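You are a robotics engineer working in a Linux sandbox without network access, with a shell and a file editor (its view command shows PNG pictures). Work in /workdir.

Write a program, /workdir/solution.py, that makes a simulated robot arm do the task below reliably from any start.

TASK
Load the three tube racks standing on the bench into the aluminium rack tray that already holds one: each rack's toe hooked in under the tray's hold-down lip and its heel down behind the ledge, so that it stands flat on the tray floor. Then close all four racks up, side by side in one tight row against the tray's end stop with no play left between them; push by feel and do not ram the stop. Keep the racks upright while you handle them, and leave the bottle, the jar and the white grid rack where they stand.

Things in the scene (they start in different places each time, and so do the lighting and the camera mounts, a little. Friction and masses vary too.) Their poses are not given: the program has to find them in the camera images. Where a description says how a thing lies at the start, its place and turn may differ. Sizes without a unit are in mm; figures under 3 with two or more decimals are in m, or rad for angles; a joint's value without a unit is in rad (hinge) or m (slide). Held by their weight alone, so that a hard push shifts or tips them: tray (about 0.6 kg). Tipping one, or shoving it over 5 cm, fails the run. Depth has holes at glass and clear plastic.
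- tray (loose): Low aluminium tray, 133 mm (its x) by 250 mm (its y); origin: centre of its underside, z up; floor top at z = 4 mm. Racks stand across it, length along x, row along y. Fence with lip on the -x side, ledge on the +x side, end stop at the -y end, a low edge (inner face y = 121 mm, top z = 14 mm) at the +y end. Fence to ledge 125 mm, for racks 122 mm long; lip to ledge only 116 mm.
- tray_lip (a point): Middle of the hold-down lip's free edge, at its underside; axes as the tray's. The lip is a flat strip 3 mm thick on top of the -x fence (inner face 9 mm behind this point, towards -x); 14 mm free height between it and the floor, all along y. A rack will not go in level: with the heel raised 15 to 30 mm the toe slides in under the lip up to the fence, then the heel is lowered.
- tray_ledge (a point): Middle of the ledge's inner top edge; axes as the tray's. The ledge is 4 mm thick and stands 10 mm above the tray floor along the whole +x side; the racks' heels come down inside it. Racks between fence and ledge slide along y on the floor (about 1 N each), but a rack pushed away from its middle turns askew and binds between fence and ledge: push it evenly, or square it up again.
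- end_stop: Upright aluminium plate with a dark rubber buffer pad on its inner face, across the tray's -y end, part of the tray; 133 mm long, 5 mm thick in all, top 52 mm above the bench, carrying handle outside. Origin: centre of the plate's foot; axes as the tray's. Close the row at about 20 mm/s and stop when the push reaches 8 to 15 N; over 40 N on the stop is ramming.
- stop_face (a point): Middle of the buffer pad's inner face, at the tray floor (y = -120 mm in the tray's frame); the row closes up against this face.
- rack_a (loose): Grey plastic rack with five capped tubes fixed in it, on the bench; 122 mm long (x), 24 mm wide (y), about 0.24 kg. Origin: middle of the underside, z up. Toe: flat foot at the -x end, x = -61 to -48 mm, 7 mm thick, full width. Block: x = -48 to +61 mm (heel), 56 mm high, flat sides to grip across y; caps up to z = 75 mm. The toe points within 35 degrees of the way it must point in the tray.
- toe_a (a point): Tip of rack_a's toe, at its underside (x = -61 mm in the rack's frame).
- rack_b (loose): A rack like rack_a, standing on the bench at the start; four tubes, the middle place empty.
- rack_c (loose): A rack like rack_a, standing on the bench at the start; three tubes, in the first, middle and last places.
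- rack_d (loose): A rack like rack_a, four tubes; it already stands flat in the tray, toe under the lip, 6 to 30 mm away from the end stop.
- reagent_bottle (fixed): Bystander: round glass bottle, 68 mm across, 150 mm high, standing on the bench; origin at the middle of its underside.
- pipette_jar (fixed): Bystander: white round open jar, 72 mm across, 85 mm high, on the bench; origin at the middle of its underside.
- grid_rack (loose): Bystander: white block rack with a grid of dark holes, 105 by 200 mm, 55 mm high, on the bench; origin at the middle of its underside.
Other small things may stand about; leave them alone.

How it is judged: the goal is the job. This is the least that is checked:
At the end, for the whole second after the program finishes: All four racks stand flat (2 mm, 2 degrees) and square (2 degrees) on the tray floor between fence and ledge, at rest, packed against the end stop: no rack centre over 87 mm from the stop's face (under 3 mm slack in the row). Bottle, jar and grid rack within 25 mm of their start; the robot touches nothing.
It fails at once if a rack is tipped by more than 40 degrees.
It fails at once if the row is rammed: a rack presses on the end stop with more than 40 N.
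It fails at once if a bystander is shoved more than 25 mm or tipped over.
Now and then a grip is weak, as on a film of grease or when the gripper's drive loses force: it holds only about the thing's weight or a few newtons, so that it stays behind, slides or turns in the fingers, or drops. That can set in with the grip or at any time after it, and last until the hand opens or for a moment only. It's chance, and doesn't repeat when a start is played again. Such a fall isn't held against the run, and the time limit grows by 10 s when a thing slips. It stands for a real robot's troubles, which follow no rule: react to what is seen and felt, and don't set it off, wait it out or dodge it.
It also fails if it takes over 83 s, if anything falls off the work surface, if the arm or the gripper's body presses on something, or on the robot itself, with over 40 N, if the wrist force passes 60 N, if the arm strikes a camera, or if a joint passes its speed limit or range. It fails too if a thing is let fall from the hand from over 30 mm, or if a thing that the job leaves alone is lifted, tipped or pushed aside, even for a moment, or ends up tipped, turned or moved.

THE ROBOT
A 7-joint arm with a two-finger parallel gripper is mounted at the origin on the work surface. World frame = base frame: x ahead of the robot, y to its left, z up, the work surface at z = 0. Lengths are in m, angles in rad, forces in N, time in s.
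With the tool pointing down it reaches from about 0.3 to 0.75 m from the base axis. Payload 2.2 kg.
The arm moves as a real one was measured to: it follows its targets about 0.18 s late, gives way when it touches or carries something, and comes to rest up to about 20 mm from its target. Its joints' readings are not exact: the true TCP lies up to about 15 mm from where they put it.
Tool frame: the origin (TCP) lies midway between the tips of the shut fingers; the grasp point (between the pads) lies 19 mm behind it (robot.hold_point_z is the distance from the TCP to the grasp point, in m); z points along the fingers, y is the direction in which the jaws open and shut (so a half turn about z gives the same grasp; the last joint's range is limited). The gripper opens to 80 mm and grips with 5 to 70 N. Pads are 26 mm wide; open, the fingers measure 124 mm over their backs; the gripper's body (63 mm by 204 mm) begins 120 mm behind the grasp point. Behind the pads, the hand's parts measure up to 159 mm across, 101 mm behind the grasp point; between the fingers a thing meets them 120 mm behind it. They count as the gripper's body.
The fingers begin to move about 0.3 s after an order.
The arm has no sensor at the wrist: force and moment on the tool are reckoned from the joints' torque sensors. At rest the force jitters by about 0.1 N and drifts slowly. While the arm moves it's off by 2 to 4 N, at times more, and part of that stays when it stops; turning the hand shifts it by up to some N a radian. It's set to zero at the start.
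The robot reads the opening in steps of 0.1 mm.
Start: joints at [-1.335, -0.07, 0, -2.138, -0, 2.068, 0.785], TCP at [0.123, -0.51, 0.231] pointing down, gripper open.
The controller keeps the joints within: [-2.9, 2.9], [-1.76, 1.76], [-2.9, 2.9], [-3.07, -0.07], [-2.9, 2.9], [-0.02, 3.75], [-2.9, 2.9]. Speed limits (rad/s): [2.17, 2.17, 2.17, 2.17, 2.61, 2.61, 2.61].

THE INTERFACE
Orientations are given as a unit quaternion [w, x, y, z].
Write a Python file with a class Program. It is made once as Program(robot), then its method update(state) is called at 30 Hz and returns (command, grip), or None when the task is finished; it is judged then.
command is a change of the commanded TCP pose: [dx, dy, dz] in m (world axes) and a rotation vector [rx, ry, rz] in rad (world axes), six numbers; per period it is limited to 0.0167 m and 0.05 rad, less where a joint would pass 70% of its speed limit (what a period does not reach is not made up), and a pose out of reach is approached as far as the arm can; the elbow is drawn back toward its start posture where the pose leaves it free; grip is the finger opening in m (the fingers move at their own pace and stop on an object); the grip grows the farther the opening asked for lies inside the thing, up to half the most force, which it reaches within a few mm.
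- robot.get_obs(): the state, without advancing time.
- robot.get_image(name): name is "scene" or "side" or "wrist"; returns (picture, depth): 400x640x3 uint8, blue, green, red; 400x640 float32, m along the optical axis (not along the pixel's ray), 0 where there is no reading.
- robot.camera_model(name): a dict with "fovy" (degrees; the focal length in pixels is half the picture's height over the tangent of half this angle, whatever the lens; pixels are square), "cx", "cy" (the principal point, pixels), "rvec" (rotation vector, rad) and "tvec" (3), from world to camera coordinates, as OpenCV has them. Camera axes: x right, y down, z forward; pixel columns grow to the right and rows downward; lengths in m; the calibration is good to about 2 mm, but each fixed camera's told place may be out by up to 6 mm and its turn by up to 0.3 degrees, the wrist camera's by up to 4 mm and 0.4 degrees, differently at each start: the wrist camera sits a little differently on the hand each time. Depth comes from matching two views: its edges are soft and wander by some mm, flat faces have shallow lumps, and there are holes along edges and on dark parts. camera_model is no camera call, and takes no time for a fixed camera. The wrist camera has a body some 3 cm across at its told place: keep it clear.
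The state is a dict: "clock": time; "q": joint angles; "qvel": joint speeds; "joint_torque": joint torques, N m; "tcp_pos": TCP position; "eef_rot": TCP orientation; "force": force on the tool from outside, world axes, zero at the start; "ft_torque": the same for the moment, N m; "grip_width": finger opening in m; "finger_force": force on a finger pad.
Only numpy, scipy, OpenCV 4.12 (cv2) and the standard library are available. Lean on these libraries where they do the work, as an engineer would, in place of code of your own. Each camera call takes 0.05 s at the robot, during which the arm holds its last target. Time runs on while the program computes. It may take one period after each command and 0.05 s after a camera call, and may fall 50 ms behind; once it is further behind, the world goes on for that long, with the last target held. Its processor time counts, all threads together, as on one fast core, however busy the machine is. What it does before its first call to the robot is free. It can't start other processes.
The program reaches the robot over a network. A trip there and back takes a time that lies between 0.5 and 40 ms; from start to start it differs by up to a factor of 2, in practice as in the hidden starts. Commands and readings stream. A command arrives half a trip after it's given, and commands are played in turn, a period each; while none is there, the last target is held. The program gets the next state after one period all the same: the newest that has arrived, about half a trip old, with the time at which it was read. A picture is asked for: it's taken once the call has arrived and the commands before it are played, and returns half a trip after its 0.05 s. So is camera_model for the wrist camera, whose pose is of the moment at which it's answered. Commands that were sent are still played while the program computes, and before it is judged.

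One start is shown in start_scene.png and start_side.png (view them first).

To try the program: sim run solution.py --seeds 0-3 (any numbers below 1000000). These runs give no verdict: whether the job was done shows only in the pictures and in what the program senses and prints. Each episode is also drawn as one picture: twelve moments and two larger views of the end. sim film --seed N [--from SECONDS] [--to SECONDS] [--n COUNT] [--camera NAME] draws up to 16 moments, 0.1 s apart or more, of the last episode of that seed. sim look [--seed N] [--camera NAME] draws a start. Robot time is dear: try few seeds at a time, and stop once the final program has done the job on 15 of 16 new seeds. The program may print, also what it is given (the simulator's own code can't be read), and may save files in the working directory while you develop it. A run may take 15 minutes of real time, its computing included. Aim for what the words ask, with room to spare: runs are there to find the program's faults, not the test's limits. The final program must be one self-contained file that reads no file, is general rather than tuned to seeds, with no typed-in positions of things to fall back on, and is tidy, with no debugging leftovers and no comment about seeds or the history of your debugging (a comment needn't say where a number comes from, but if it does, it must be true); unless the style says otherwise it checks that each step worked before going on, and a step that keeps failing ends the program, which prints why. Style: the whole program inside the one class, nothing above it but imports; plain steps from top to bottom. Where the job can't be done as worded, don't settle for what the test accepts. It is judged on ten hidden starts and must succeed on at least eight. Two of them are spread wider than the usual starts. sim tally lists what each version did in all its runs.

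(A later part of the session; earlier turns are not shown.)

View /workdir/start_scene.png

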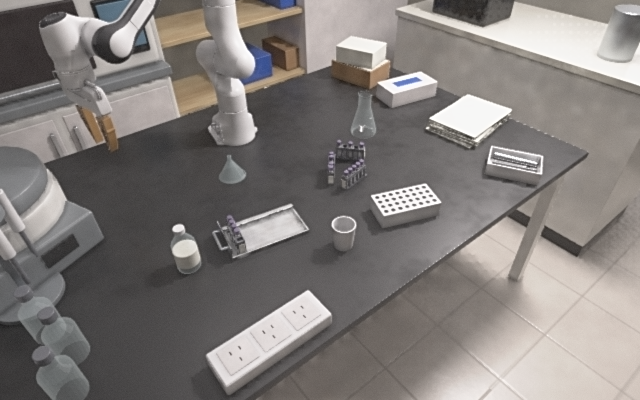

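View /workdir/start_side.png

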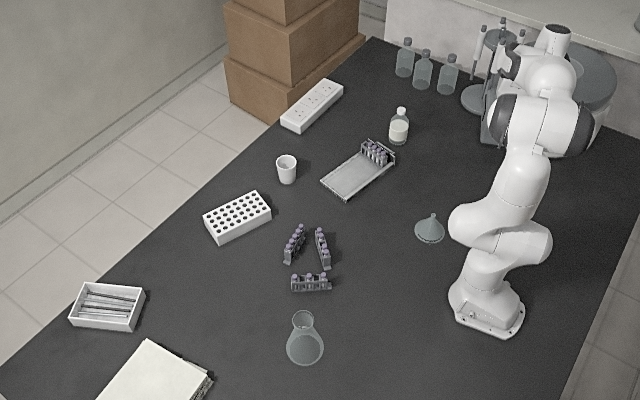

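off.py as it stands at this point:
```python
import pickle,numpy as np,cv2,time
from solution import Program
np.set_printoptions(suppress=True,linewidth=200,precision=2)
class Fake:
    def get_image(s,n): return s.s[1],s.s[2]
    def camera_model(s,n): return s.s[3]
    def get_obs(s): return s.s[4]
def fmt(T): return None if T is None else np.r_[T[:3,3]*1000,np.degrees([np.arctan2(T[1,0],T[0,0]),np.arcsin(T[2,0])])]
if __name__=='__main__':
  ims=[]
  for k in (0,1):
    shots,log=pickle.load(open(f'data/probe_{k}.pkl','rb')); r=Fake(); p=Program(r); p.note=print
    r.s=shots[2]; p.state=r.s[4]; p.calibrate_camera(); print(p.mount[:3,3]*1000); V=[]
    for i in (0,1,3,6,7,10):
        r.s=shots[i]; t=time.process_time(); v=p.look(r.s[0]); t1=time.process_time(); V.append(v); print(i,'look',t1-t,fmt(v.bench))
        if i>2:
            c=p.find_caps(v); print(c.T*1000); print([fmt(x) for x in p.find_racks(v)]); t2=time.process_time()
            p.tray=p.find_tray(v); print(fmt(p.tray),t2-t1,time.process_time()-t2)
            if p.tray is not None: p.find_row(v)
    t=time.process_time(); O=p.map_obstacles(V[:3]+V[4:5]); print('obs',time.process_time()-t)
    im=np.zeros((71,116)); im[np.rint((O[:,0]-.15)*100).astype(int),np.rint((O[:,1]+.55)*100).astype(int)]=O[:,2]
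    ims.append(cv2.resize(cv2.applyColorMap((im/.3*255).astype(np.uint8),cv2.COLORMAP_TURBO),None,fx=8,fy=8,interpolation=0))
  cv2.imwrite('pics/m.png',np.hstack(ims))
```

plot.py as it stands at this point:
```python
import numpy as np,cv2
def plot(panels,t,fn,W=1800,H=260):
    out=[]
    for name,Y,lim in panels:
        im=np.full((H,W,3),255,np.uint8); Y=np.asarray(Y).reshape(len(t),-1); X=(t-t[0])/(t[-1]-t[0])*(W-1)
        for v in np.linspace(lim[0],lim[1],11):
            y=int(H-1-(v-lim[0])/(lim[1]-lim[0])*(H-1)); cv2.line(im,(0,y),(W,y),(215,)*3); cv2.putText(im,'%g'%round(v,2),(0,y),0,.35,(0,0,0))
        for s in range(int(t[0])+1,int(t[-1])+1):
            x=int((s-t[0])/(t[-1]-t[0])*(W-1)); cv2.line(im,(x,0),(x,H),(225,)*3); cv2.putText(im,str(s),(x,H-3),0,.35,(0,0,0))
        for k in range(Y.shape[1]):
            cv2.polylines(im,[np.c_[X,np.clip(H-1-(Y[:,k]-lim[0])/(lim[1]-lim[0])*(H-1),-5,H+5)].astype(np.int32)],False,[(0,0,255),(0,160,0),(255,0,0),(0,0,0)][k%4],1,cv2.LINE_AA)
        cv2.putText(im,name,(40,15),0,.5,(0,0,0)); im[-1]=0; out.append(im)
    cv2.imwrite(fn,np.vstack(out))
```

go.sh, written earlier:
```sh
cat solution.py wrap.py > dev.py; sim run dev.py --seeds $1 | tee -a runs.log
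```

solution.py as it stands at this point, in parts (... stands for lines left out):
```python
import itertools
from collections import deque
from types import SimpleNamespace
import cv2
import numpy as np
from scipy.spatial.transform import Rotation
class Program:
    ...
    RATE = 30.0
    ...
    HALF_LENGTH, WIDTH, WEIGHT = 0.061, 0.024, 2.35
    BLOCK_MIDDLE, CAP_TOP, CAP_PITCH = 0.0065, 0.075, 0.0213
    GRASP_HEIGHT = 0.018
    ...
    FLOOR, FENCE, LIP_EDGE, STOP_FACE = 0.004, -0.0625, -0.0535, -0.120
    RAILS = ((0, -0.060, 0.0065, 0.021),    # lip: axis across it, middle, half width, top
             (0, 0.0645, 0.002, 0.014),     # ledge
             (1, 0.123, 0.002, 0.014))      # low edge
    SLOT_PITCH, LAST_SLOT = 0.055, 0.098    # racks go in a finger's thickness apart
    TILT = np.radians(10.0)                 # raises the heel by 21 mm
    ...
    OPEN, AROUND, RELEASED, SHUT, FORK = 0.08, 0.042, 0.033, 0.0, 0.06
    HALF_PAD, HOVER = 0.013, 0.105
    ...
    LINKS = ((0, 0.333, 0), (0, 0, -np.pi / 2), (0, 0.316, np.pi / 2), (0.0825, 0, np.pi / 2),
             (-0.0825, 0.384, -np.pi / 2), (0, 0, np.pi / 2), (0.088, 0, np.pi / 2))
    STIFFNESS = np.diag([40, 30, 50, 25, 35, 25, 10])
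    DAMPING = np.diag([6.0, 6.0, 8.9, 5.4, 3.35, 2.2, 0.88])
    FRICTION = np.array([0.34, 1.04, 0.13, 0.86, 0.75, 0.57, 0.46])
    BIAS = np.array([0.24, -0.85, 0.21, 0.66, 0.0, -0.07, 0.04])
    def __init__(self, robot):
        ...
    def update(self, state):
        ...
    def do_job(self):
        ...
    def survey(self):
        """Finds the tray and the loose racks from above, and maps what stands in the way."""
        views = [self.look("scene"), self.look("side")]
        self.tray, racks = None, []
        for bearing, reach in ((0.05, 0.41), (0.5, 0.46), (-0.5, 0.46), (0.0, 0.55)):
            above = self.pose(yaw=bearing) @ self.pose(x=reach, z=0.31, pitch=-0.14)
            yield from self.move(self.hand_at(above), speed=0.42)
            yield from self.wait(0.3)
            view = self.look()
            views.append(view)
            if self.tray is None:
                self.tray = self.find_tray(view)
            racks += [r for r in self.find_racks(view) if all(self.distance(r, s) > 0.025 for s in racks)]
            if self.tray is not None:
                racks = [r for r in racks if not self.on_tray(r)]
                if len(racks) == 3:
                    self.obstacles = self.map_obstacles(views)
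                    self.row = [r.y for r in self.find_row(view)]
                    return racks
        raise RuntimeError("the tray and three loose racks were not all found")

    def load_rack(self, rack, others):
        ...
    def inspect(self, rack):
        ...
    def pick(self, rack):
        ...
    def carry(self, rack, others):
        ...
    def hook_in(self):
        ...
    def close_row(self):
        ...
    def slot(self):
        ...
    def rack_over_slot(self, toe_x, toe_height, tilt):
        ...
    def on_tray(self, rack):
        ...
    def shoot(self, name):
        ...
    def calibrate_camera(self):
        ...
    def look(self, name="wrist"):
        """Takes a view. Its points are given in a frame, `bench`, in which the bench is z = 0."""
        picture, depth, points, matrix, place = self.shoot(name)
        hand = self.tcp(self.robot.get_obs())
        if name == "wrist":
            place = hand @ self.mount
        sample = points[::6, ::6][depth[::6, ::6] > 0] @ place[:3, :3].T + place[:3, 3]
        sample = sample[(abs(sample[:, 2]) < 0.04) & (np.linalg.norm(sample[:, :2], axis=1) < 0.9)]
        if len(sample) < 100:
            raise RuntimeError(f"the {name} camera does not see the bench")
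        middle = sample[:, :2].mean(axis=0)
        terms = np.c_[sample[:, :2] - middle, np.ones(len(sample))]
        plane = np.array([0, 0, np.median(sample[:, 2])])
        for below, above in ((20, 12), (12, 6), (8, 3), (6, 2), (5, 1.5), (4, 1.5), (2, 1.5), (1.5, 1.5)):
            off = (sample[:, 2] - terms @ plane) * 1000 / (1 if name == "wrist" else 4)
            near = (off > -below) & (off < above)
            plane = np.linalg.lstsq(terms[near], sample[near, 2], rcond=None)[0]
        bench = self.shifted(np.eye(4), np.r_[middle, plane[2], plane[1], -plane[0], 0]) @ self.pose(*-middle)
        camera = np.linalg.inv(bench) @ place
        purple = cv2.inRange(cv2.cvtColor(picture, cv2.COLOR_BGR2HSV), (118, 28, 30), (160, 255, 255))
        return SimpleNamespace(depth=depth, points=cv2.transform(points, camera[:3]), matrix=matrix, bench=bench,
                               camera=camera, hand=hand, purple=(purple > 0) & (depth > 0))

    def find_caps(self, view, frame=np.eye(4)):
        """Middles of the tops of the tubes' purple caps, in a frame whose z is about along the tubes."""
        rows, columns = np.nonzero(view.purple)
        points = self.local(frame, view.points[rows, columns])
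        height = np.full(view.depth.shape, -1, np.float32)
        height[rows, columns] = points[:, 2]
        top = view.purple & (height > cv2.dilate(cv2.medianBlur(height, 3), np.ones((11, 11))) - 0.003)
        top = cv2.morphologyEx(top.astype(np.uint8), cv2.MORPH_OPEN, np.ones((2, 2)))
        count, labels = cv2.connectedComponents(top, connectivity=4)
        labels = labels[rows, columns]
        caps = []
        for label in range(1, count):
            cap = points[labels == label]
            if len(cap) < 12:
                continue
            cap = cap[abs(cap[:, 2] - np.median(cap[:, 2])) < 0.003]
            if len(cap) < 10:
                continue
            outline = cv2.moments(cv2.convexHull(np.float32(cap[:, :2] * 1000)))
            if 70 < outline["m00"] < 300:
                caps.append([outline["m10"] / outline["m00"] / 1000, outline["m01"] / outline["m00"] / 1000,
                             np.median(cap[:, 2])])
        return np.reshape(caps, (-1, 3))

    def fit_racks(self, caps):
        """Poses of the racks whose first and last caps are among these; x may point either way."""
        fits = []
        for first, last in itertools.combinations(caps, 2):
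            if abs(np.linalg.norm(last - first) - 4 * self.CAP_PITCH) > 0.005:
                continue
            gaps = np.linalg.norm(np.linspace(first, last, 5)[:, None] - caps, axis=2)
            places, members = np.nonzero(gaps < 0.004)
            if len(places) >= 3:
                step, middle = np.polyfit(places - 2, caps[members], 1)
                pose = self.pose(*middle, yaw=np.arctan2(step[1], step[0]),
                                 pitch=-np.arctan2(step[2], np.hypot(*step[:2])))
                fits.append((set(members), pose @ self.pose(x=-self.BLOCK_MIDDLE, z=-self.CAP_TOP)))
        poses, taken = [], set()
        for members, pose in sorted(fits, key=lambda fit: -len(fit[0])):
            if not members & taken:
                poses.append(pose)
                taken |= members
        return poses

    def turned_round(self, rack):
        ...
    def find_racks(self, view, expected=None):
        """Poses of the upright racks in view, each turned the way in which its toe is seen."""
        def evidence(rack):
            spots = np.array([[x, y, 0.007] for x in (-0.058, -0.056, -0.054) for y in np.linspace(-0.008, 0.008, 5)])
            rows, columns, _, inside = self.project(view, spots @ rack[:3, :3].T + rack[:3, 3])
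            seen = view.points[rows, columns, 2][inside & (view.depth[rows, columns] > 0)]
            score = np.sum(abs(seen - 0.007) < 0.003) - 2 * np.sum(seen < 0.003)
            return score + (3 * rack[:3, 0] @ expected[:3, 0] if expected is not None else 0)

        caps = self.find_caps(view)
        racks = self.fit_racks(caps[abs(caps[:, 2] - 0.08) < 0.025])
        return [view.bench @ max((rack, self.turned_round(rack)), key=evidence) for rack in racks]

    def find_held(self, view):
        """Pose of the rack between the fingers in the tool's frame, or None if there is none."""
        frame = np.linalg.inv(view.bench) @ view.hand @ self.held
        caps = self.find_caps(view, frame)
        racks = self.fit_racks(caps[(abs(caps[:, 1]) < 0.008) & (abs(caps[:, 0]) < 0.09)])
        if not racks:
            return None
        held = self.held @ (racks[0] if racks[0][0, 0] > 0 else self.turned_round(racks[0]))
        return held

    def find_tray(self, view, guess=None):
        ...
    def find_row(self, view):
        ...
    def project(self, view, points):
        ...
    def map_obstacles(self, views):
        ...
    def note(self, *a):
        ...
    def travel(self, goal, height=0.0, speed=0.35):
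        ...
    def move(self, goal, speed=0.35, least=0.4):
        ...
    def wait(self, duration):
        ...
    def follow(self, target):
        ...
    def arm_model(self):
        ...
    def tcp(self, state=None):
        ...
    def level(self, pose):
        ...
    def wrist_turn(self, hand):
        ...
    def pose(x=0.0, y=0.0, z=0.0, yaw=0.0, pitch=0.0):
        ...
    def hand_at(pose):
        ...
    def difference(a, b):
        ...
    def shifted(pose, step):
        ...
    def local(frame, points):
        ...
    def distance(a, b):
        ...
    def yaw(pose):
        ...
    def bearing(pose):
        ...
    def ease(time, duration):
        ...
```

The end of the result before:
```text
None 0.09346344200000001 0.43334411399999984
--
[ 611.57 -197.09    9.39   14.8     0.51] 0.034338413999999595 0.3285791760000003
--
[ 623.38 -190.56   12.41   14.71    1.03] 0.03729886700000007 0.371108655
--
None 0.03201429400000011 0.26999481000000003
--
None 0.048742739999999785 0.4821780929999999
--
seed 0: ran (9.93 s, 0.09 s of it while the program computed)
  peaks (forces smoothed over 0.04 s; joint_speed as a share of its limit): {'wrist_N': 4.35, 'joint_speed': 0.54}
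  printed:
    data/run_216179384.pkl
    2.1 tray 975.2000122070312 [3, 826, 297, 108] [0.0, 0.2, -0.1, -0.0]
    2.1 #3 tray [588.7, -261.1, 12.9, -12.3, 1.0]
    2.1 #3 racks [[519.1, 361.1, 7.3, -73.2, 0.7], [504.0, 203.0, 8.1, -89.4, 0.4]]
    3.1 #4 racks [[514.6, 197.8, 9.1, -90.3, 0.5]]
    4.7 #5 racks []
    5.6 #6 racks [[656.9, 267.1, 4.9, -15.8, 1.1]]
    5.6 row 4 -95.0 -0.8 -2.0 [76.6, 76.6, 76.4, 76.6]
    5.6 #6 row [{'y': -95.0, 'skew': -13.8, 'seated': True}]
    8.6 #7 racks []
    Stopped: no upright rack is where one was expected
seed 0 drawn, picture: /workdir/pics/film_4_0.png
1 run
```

```bash
cd /workdir; cat > rv.py <<'E'
import pickle,sys,glob,cv2,numpy as np,os
from solution import Program
from off import Fake,fmt
def load(fn=None):
    fn=fn or max(glob.glob('data/run_*'),key=os.path.getmtime); fn=fn if '/' in fn else glob.glob(f'data/run_*{fn}.pkl')[0]; f=open(fn,'rb'); S=[];L=[]
    while True:
        try: a=pickle.load(f)
        except Exception: break
        (S if a[0]=='shot' else L).append(a[1:])
    return S,L
def prog(S,i):
    r=Fake(); p=Program(r); p.note=print; r.s=S[i]; p.state=S[i][4]; p.lens=S[0][3]
    for k,v in S[i][5].items(): setattr(p,k,v)
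    return p,p.look(S[i][0])
def hv(v,hi=.1):
    c=cv2.applyColorMap(np.clip((v.points[...,2]+.005)/hi*255,0,255).astype(np.uint8),cv2.COLORMAP_TURBO); c[v.depth==0]=0; return c
if __name__=='__main__':
    S,L=load(sys.argv[1] if sys.argv[1]!='-' else None); rows=[]
    for i in map(int,sys.argv[2:]):
        p,v=prog(S,i); m=S[i][1]//2; m[v.purple]=(255,0,255); rows.append(np.hstack([S[i][1],hv(v),m]))
    cv2.imwrite('pics/m.png',np.vstack(rows))
E
python3 rv.py - 3 4 6 7
```

View /workdir/pics/m.png

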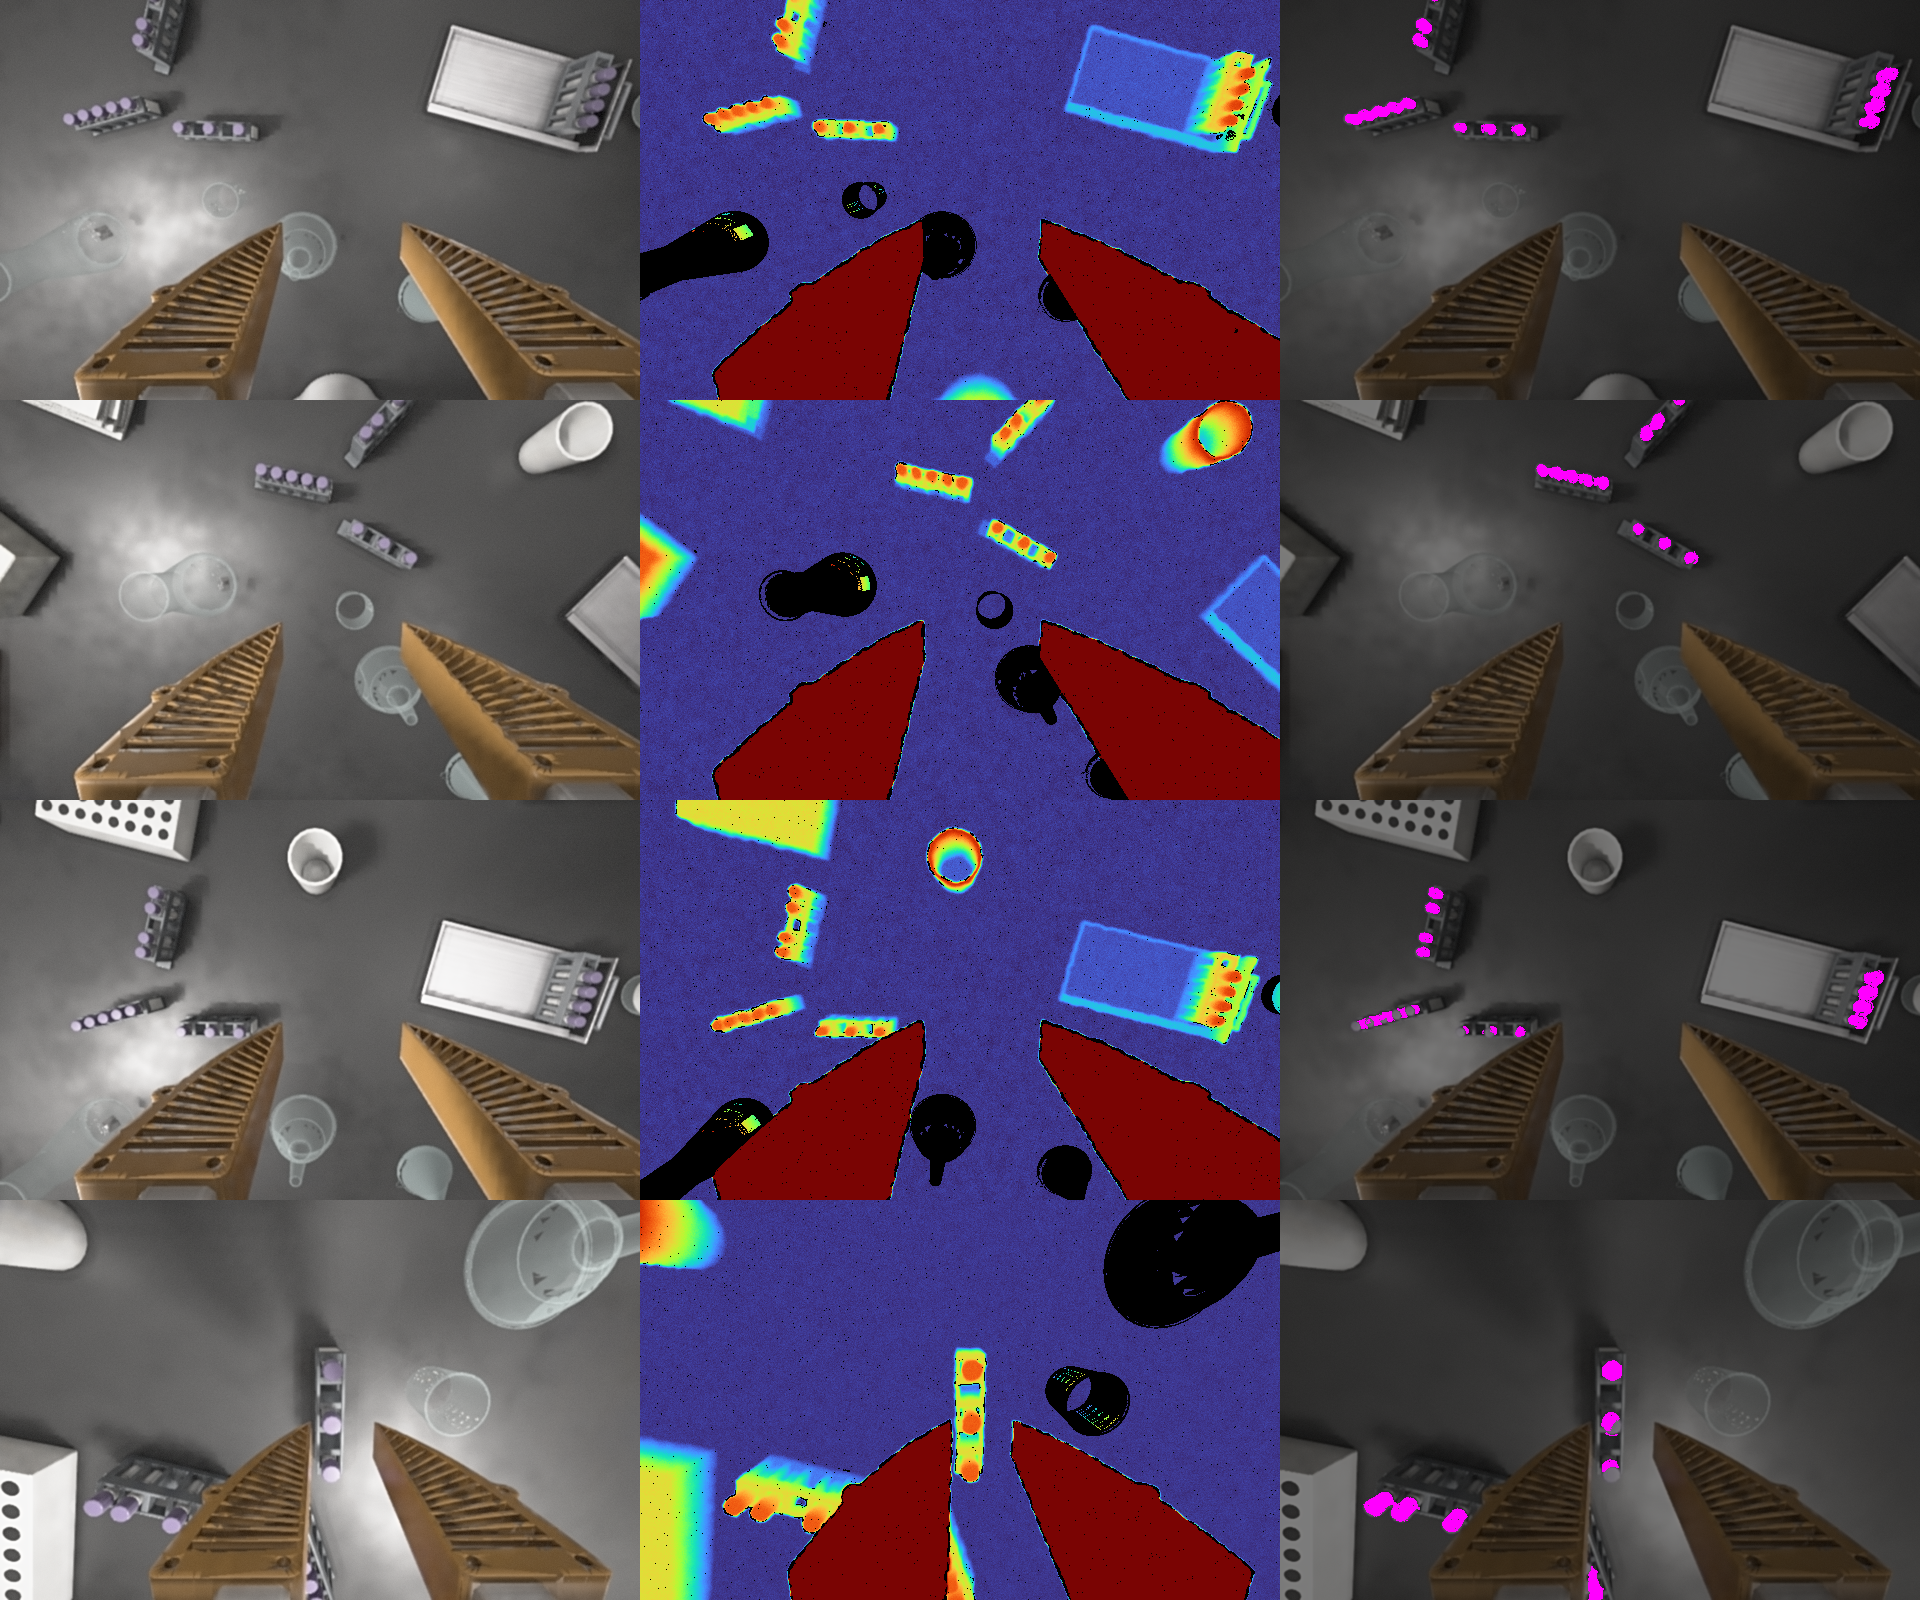

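```bash
cd /workdir; python3 - <<'E'
s=open('solution.py').read()
a=s.index("    def find_caps("); b=s.index("    def fit_racks")
s=s[:a]+'''    def find_caps(self, view, frame=np.eye(4), low=0.063, high=0.105):
        """Middles of the flat tops of the tubes' caps, in a frame whose z is about along the tubes.
        They are found by their shape, as glare can wash out their colour."""
        points = cv2.transform(view.points, np.linalg.inv(frame)[:3])
        height = cv2.medianBlur(np.where(view.solid & (points[..., 2] < high), points[..., 2], np.float32(0)), 3)
        top = (height > low) & (height > cv2.dilate(cv2.blur(height, (3, 3)), np.ones((11, 11))) - 0.003)
        top = cv2.morphologyEx(top.astype(np.uint8), cv2.MORPH_OPEN, np.ones((3, 3)))
        count, labels = cv2.connectedComponents(top, connectivity=4)
        top = (top > 0) & view.solid & (abs(points[..., 2] - height) < 0.003)
        points, labels = points[top], labels[top]
        caps = []
        for label in np.flatnonzero(np.bincount(labels, minlength=count) >= 12):
            cap = points[labels == label]
            outline = cv2.moments(cv2.convexHull(np.float32(cap[:, :2] * 1000)))
            if 60 < outline["m00"] < 300:
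                caps.append([outline["m10"] / outline["m00"] / 1000, outline["m01"] / outline["m00"] / 1000,
                             np.median(cap[:, 2])])
        return np.reshape(caps, (-1, 3))

'''+s[b:]
a=s.index("        purple = cv2.inRange"); b=s.index("    def find_caps")
s=s[:a]+'''        solid = depth > 0
        if name == "wrist":
            x, y, z = cv2.split(cv2.transform(points, self.mount[:3]))
            solid &= ~((abs(x) < 0.018) & (z < 0.006) & (abs(y) > self.state["grip_width"] / 2 - 0.002))
        return SimpleNamespace(depth=depth, solid=solid, points=cv2.transform(points, camera[:3]), matrix=matrix,
                               bench=bench, camera=camera, hand=hand)

'''+s[b:]
s=s.replace("racks = self.fit_racks(caps[abs(caps[:, 2] - 0.08) < 0.025])","racks = self.fit_racks(caps)").replace("caps = self.find_caps(view, frame)\n","caps = self.find_caps(view, frame, 0.03, 0.11)\n")
s=s.replace("((0.05, 0.41), (0.5, 0.46), (-0.5, 0.46), (0.0, 0.55))","((-0.35, 0.49), (0.45, 0.51), (0.3, 0.62), (0.3, 0.4), (0.9, 0.5), (-0.5, 0.6))").replace("z=0.31, pitch=-0.14","z=0.29, pitch=-0.16")
s=s.replace('''                self.tray = self.find_tray(view)
            racks += [r for r in self.find_racks(view) if all(self.distance(r, s) > 0.025 for s in racks)]
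''','''                self.tray = self.find_tray(view)
                self.row = [] if self.tray is None else [r.y for r in self.find_row(view)]
            found = self.find_racks(view)
            racks = found + [r for r in racks if all(self.distance(r, s) > 0.04 for s in found)]
''').replace("                    self.row = [r.y for r in self.find_row(view)]\n                    return","                    return")
open('solution.py','w').write(s)
E
sed -i 's/m\[v.purple\]=(255,0,255)/m[~v.solid]=(255,0,255)/' rv.py
python3 - <<'E'
from rv import *
import time
S,L=load()
for i in range(3,8):
    p,v=prog(S,i); t=time.process_time(); c=p.find_caps(v); print(i,len(c),time.process_time()-t,[fmt(x) for x in p.find_racks(v)]); print(c.T*1000)
E
sh go.sh 0
```

```text
3 14 0.017741655000000023 [array([519.99, 361.96,   7.3 , -73.79,   0.84]), array([505.21, 204.42,   8.04, -89.93,   0.4 ])]
[[ 639.39  618.78  598.55  577.24  533.62  556.77  527.29  521.95  516.05  509.61  536.04  505.05  505.42  505.17]
 [ 287.51  292.86 -344.87 -340.22  314.72 -333.91  335.86  356.49  376.86  396.12 -331.54  240.29  198.17  155.47]
 [  74.82   74.34   78.67   78.52   74.62   78.85   74.93   74.3    74.39   74.46   78.24   74.45   74.57   74.51]]
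4 10 0.013987026999999985 [array([530.81, 355.29,   8.41, -73.45,   0.39]), array([514.71, 199.09,   9.02, -90.35,   0.38])]
[[649.61 628.95 520.69 526.49 533.12 538.83 544.78 514.98 514.62 514.47]
 [281.7  286.84 388.71 369.75 349.24 327.79 307.9  235.05 192.08 150.5 ]
 [ 74.49  74.52  75.21  74.77  74.75  74.79  74.63  74.63  74.67  74.59]]
5 9 0.011383045999999952 [array([496.61, 195.8 ,   1.86, -90.06,   1.63])]
[[ 551.35  590.99  569.14  548.62  527.77  279.78  496.12  497.33  496.19]
 [-469.52 -351.94 -348.29 -343.25 -337.53 -642.55  145.72  190.91  233.7 ]
 [  69.38   78.39   78.4    78.58   78.39   72.45   74.68   74.3    73.82]]
6 18 0.013392554999999806 [array([524.5 , 348.16,   2.08, -73.76,   0.88]), array([657.93, 267.73,   5.01, -16.13,   1.05]), array([507.39, 189.91,   3.7 , -90.02,   0.98])]
[[ 779.25  768.93  705.53  684.26  643.56  622.91  594.61  573.54  552.69  538.68  531.84  526.65  519.83  531.81  514.35  507.43  507.22  507.42]
 [  37.73    7.36  254.41  259.2   272.91  277.35 -359.59 -354.96 -349.78  300.46  320.41  341.9   364.75 -344.14  382.37  226.35  183.89  141.28]
 [  82.62   82.27   74.51   74.84   74.76   74.42   78.38   78.14   78.29   74.58   74.69   74.19   74.8    78.43   74.49   74.48   74.44   74.95]]
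7 7 0.011617164999999874 [array([511.89, 203.11,   6.31, -89.5 ,   0.61])]
[[724.17 512.38 511.8  511.61 708.75 688.24 646.51]
 [ 59.17 154.24 196.89 239.72 270.66 276.45 287.04]
 [ 81.12  74.94  74.8   74.56  74.72  74.64  74.89]]
seed 0: stopped at 12.33 s: the program stopped with an error, or used up its computing time (12.33 s, 0.09 s of it while the program computed)
  peaks (forces smoothed over 0.04 s; joint_speed as a share of its limit): {'wrist_N': 4.57, 'joint_speed': 0.54}
  printed:
    Traceback (most recent call last):
      File "/workdir/dev.py", line 552, in update
        r=Base.update(s,st); s.dump('st',st,s.path[-1],s.path[0],s.sent,s.grip,s.trim); return r
      File "/workdir/dev.py", line 58, in update
        return next(self.job), self.grip
               ~~~~^^^^^^^^^^
      File "/workdir/dev.py", line 75, in do_job
        yield from self.load_rack(rack, racks)
      File "/workdir/dev.py", line 107, in load_rack
        if (yield from self.hook_in()):
            ^^^^^^^^^^^^^^^^^^^^^^^^^
      File "/workdir/dev.py", line 152, in hook_in
        yield from self.move(self.rack_over_slot(self.LIP_EDGE + 0.007, 0.0, self.TILT) @ hand, speed=0.05)
                             ~~~~~~~~~~~~~~~~~~~^^^^^^^^^^^^^^^^^^^^^^^^^^^^^^^^^^^^^^^
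      File "/workdir/dev.py", line 198, in rack_over_slot
        toe = self.pose(toe_x, self.slot(), self.FLOOR + toe_height, pitch=-tilt)
                               ~~~~~~~~~^^
      File "/workdir/dev.py", line 194, in slot
        return min(max(self.row) + self.SLOT_PITCH, self.LAST_SLOT)
                   ~~~^^^^^^^^^^
    ValueError: max() iterable argument is empty
    data/run_216268085.pkl
    1.6 tray 988.5999755859375 [3, 736, 242, 66] [0.0, 0.2, -0.2, 0.0]
    1.6 #3 tray [575.6, -277.5, 9.7, -12.9, 0.7]
    1.6 row 4 -79.1 0.5 0.4 [78.2, 78.7, 78.8, 78.7]
    1.6 #3 row [{'y': -79.1, 'skew': 8.1, 'seated': True}]
    1.6 #3 racks [[496.3, 188.2, 0.3, -89.9, 1.6]]
    3.1 #4 racks [[530.5, 353.7, 8.1, -73.6, 1.0], [664.2, 275.2, 11.3, -16.0, 1.3], [514.6, 198.2, 8.9, -90.2, 0.4]]
    6.5 #5 racks [[511.8, 202.3, 6.1, -89.3, 0.5]]
    8.9 #6 held [0.3, 2.2, 38.2, -4.9, 0.2] w 22.2 f 35.0
    12.3 tray 548.5 [3, 362, 507, 466] [0.0, 0.3, -0.1, -0.0]
    12.3 #7 tray [576.7, -271.0, 8.0, -12.1, 0.8]
    12.3 #7 held [-9.8, 0.2, 18.2, -0.5, 0.1] w 22.2 f 35.0
    12.3 #7 row []
seed 0 drawn, picture: /workdir/pics/film_5_0.png
1 run
```

```bash
cd /workdir; python3 rv.py - 5 6 7; cat > pl.py <<'E'
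from rv import *
from plot import plot
S,L=load(sys.argv[1] if sys.argv[1]!='-' else None); a,b=map(float,sys.argv[2:4]); L=[l for l in L if a<=l[0]['clock']<=b]
p=Program(None); t=np.array([l[0]['clock'] for l in L]); e=np.array([p.difference(l[2],p.tcp(l[0])) for l in L]); X=np.array([l[0]['tcp_pos'] for l in L])
plot([('pos',(X-[.5,0,0])*1000,(-300,300)),('z',X[:,2]*1000,(0,150)),('e mm',e[:,:3]*1000,(-10,10)),('e deg',np.degrees(e[:,3:]),(-2.5,2.5)),('F',[l[0]['force'] for l in L],(-15,15)),('trim',[l[5][:3]*1000 for l in L],(-10,10)),('grip w,f',[[l[0]['grip_width']*1000,l[0]['finger_force']] for l in L],(0,50))],t,'pics/n.png',H=200)
E
python3 pl.py - 0 13
```

View /workdir/pics/m.png

View /workdir/pics/n.png

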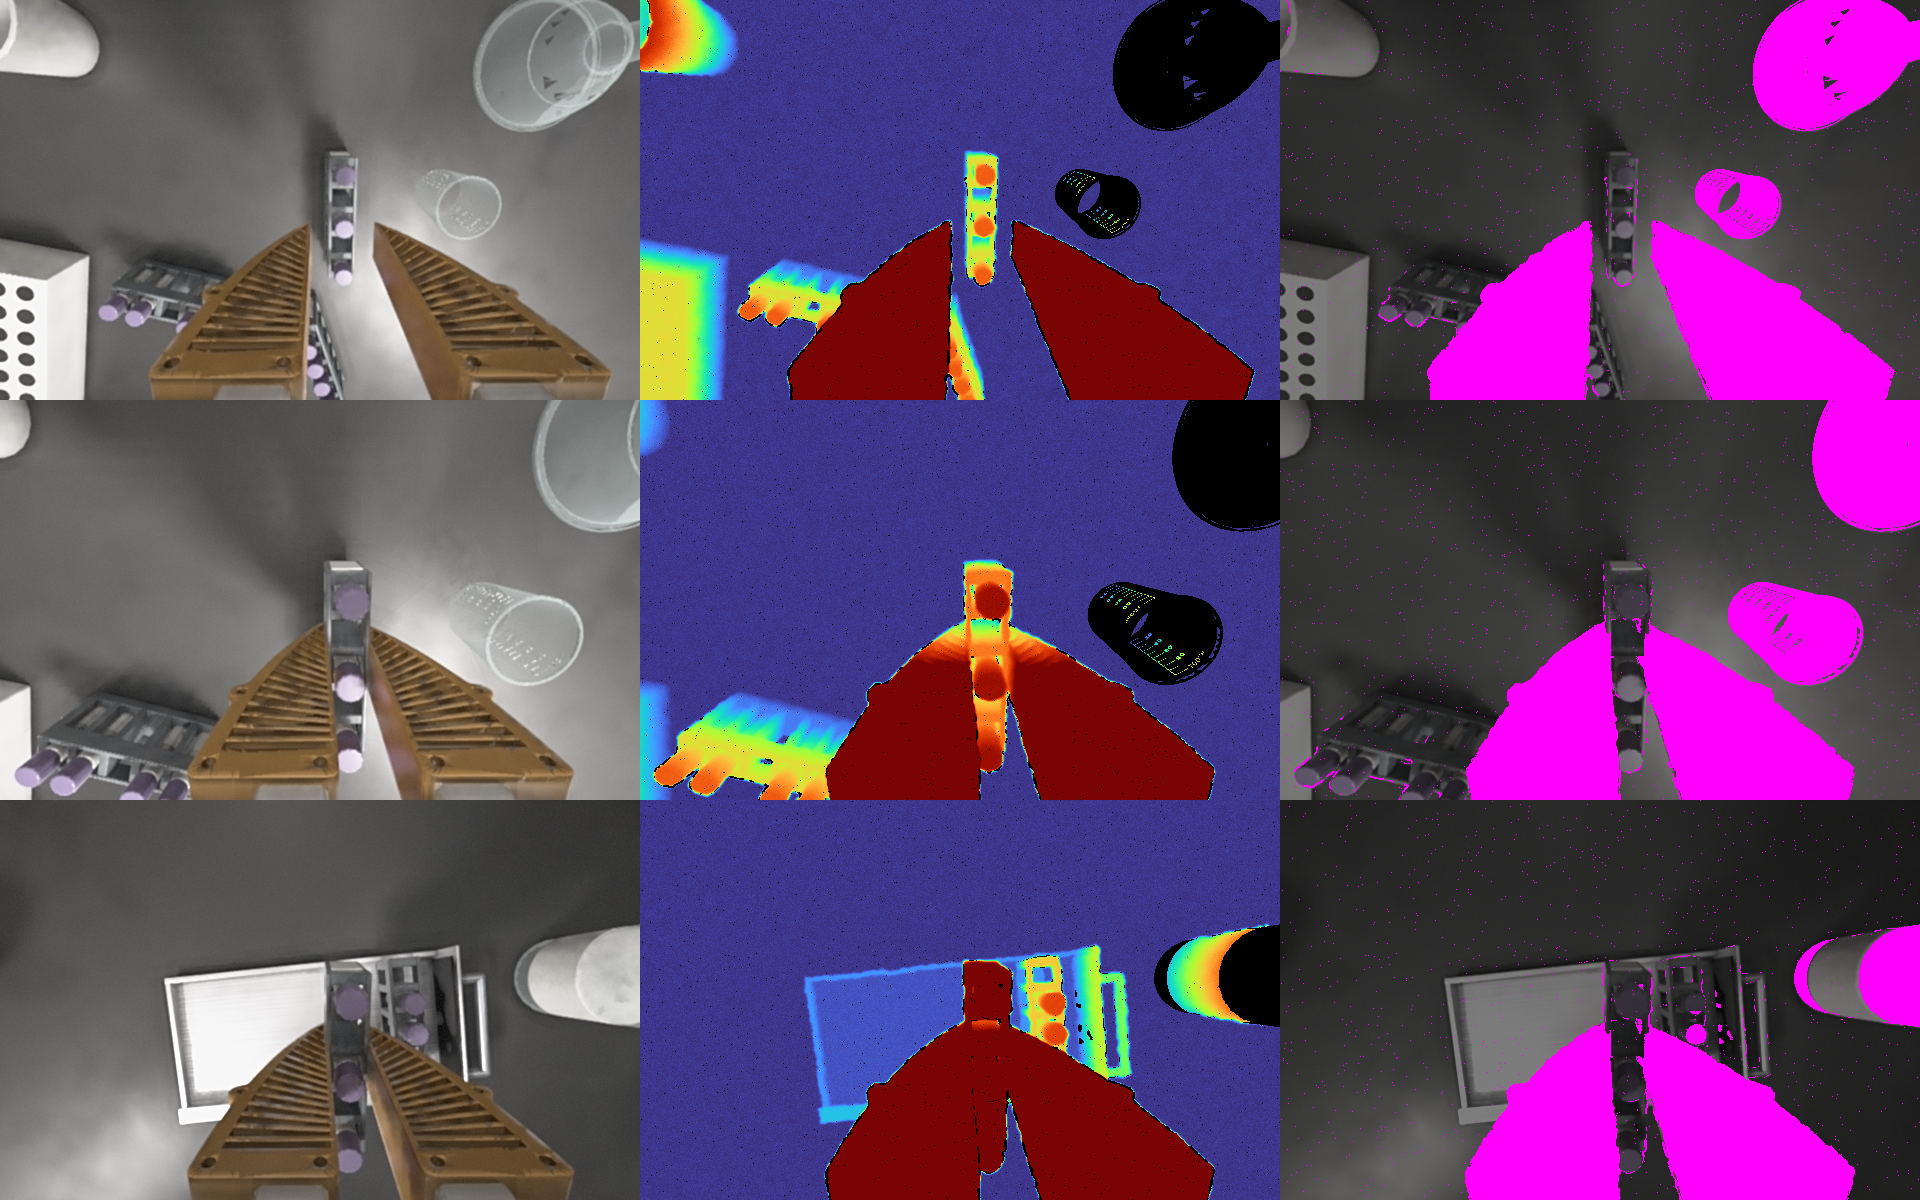

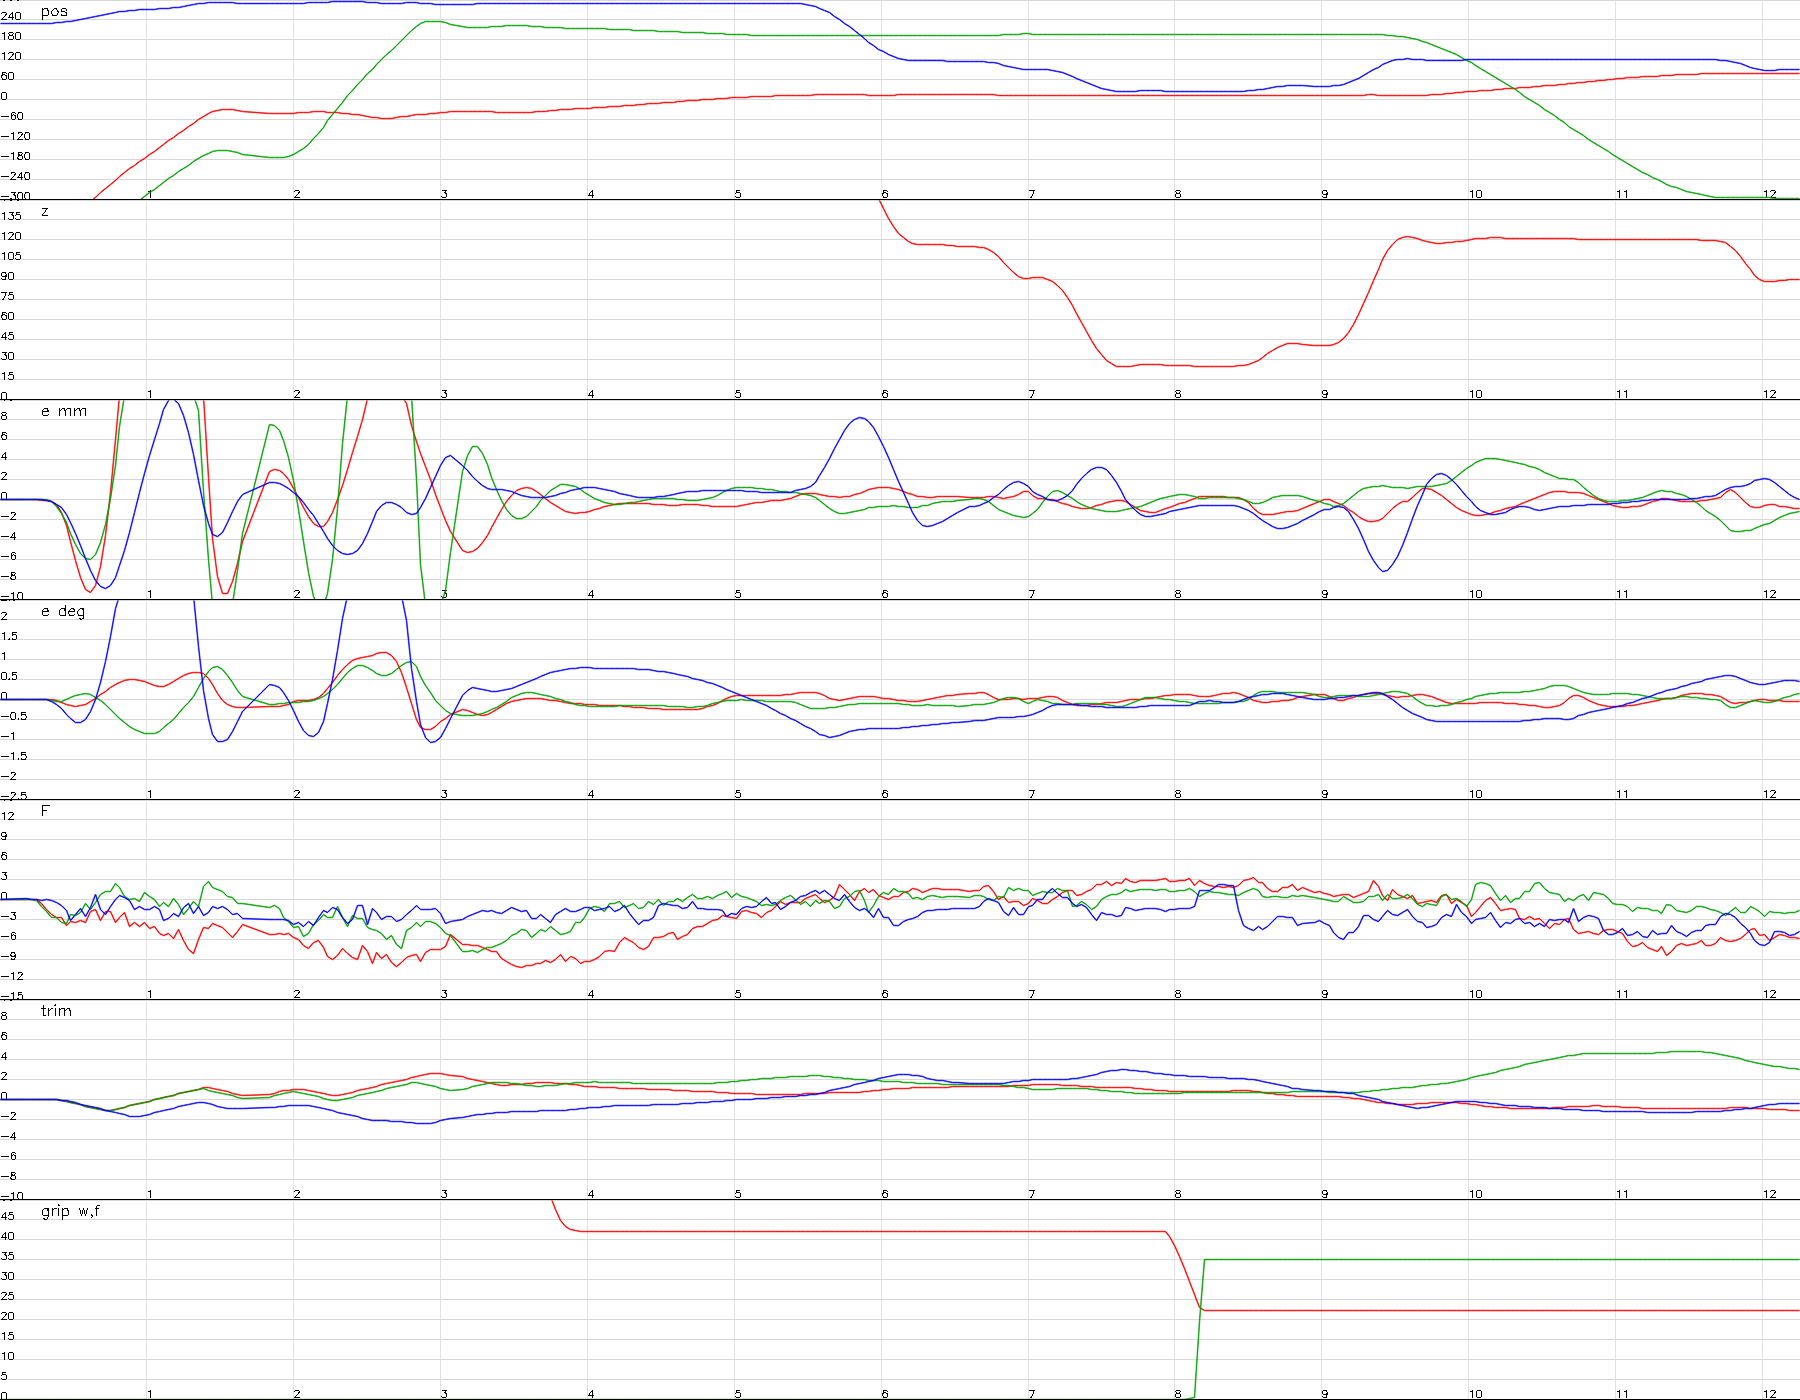

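```bash
cd /workdir; python3 - <<'E'
from rv import *
S,L=load(); ims=[]
for i in (5,6,7):
    p,v=prog(S,i)
    if i==5: F=np.linalg.inv(v.bench)@p.find_racks(v)[0]
    else:
        F=np.linalg.inv(v.bench)@v.hand@p.held; print(p.find_caps(v,F,.03,.11)*1000)
        p.held=S[6][5]['held']; F=np.linalg.inv(v.bench)@v.hand@p.held
        c=p.find_caps(v,F,.065,.11); r=p.fit_racks(c[abs(c[:,1])<.008])[0]; F=F@(r if r[0,0]>0 else p.turned_round(r)); print(fmt(np.linalg.inv(v.hand)@v.bench@F))
    P=p.local(F,v.points[v.solid])*1000; P=P[(abs(P[:,1])<14)&(abs(P[:,0])<75)&(P[:,2]>-5)&(P[:,2]<85)]
    im=np.zeros((900,600+600,3),np.uint8)
    for x in (-61,-48,61,6.5,6.5+42.6,6.5-42.6): cv2.line(im,(int(600+x*7),0),(int(600+x*7),900),(0,120,0))
    for x,y,z in P:
        if abs(y)<5: cv2.circle(im,(int(600+x*7),int(620-z*7)),1,(255,255,255))
        if z>52: cv2.circle(im,(int(600+x*7),int(780-y*7)),1,(0,0,255) if z>72 else (255,200,0) if z<58 else (60,60,60))
    ims.append(cv2.resize(im,None,fx=.8,fy=.8,interpolation=cv2.INTER_AREA))
cv2.imwrite('pics/m.png',np.vstack([np.hstack(ims[:2]),np.hstack([ims[2],ims[2]*0])]))
E
```

View /workdir/pics/m.png

```text
[[ 54.53   0.77  55.38]
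 [ 46.47  -0.03  75.41]
 [ 14.34  -0.28  55.32]
 [  3.28  -0.14  75.33]
 [-27.95  -6.36  55.47]
 [-39.17  -2.27  75.4 ]
 [-68.1  194.    58.12]
 [-74.   173.24  58.17]
 [-82.27 131.14  58.54]
 [-87.44 109.3   55.95]]
[-9.66  0.7  18.16 -1.43  0.13]
[[ 39.18  -0.97  95.06]
 [ 18.55 -49.26  31.72]
 [  6.99   1.49  74.95]
 [ -3.79   2.85  95.03]
 [-35.64   0.66  75.07]
 [-46.41   5.52  94.84]]
[-9.73  0.17 18.16 -0.57  0.06]
```

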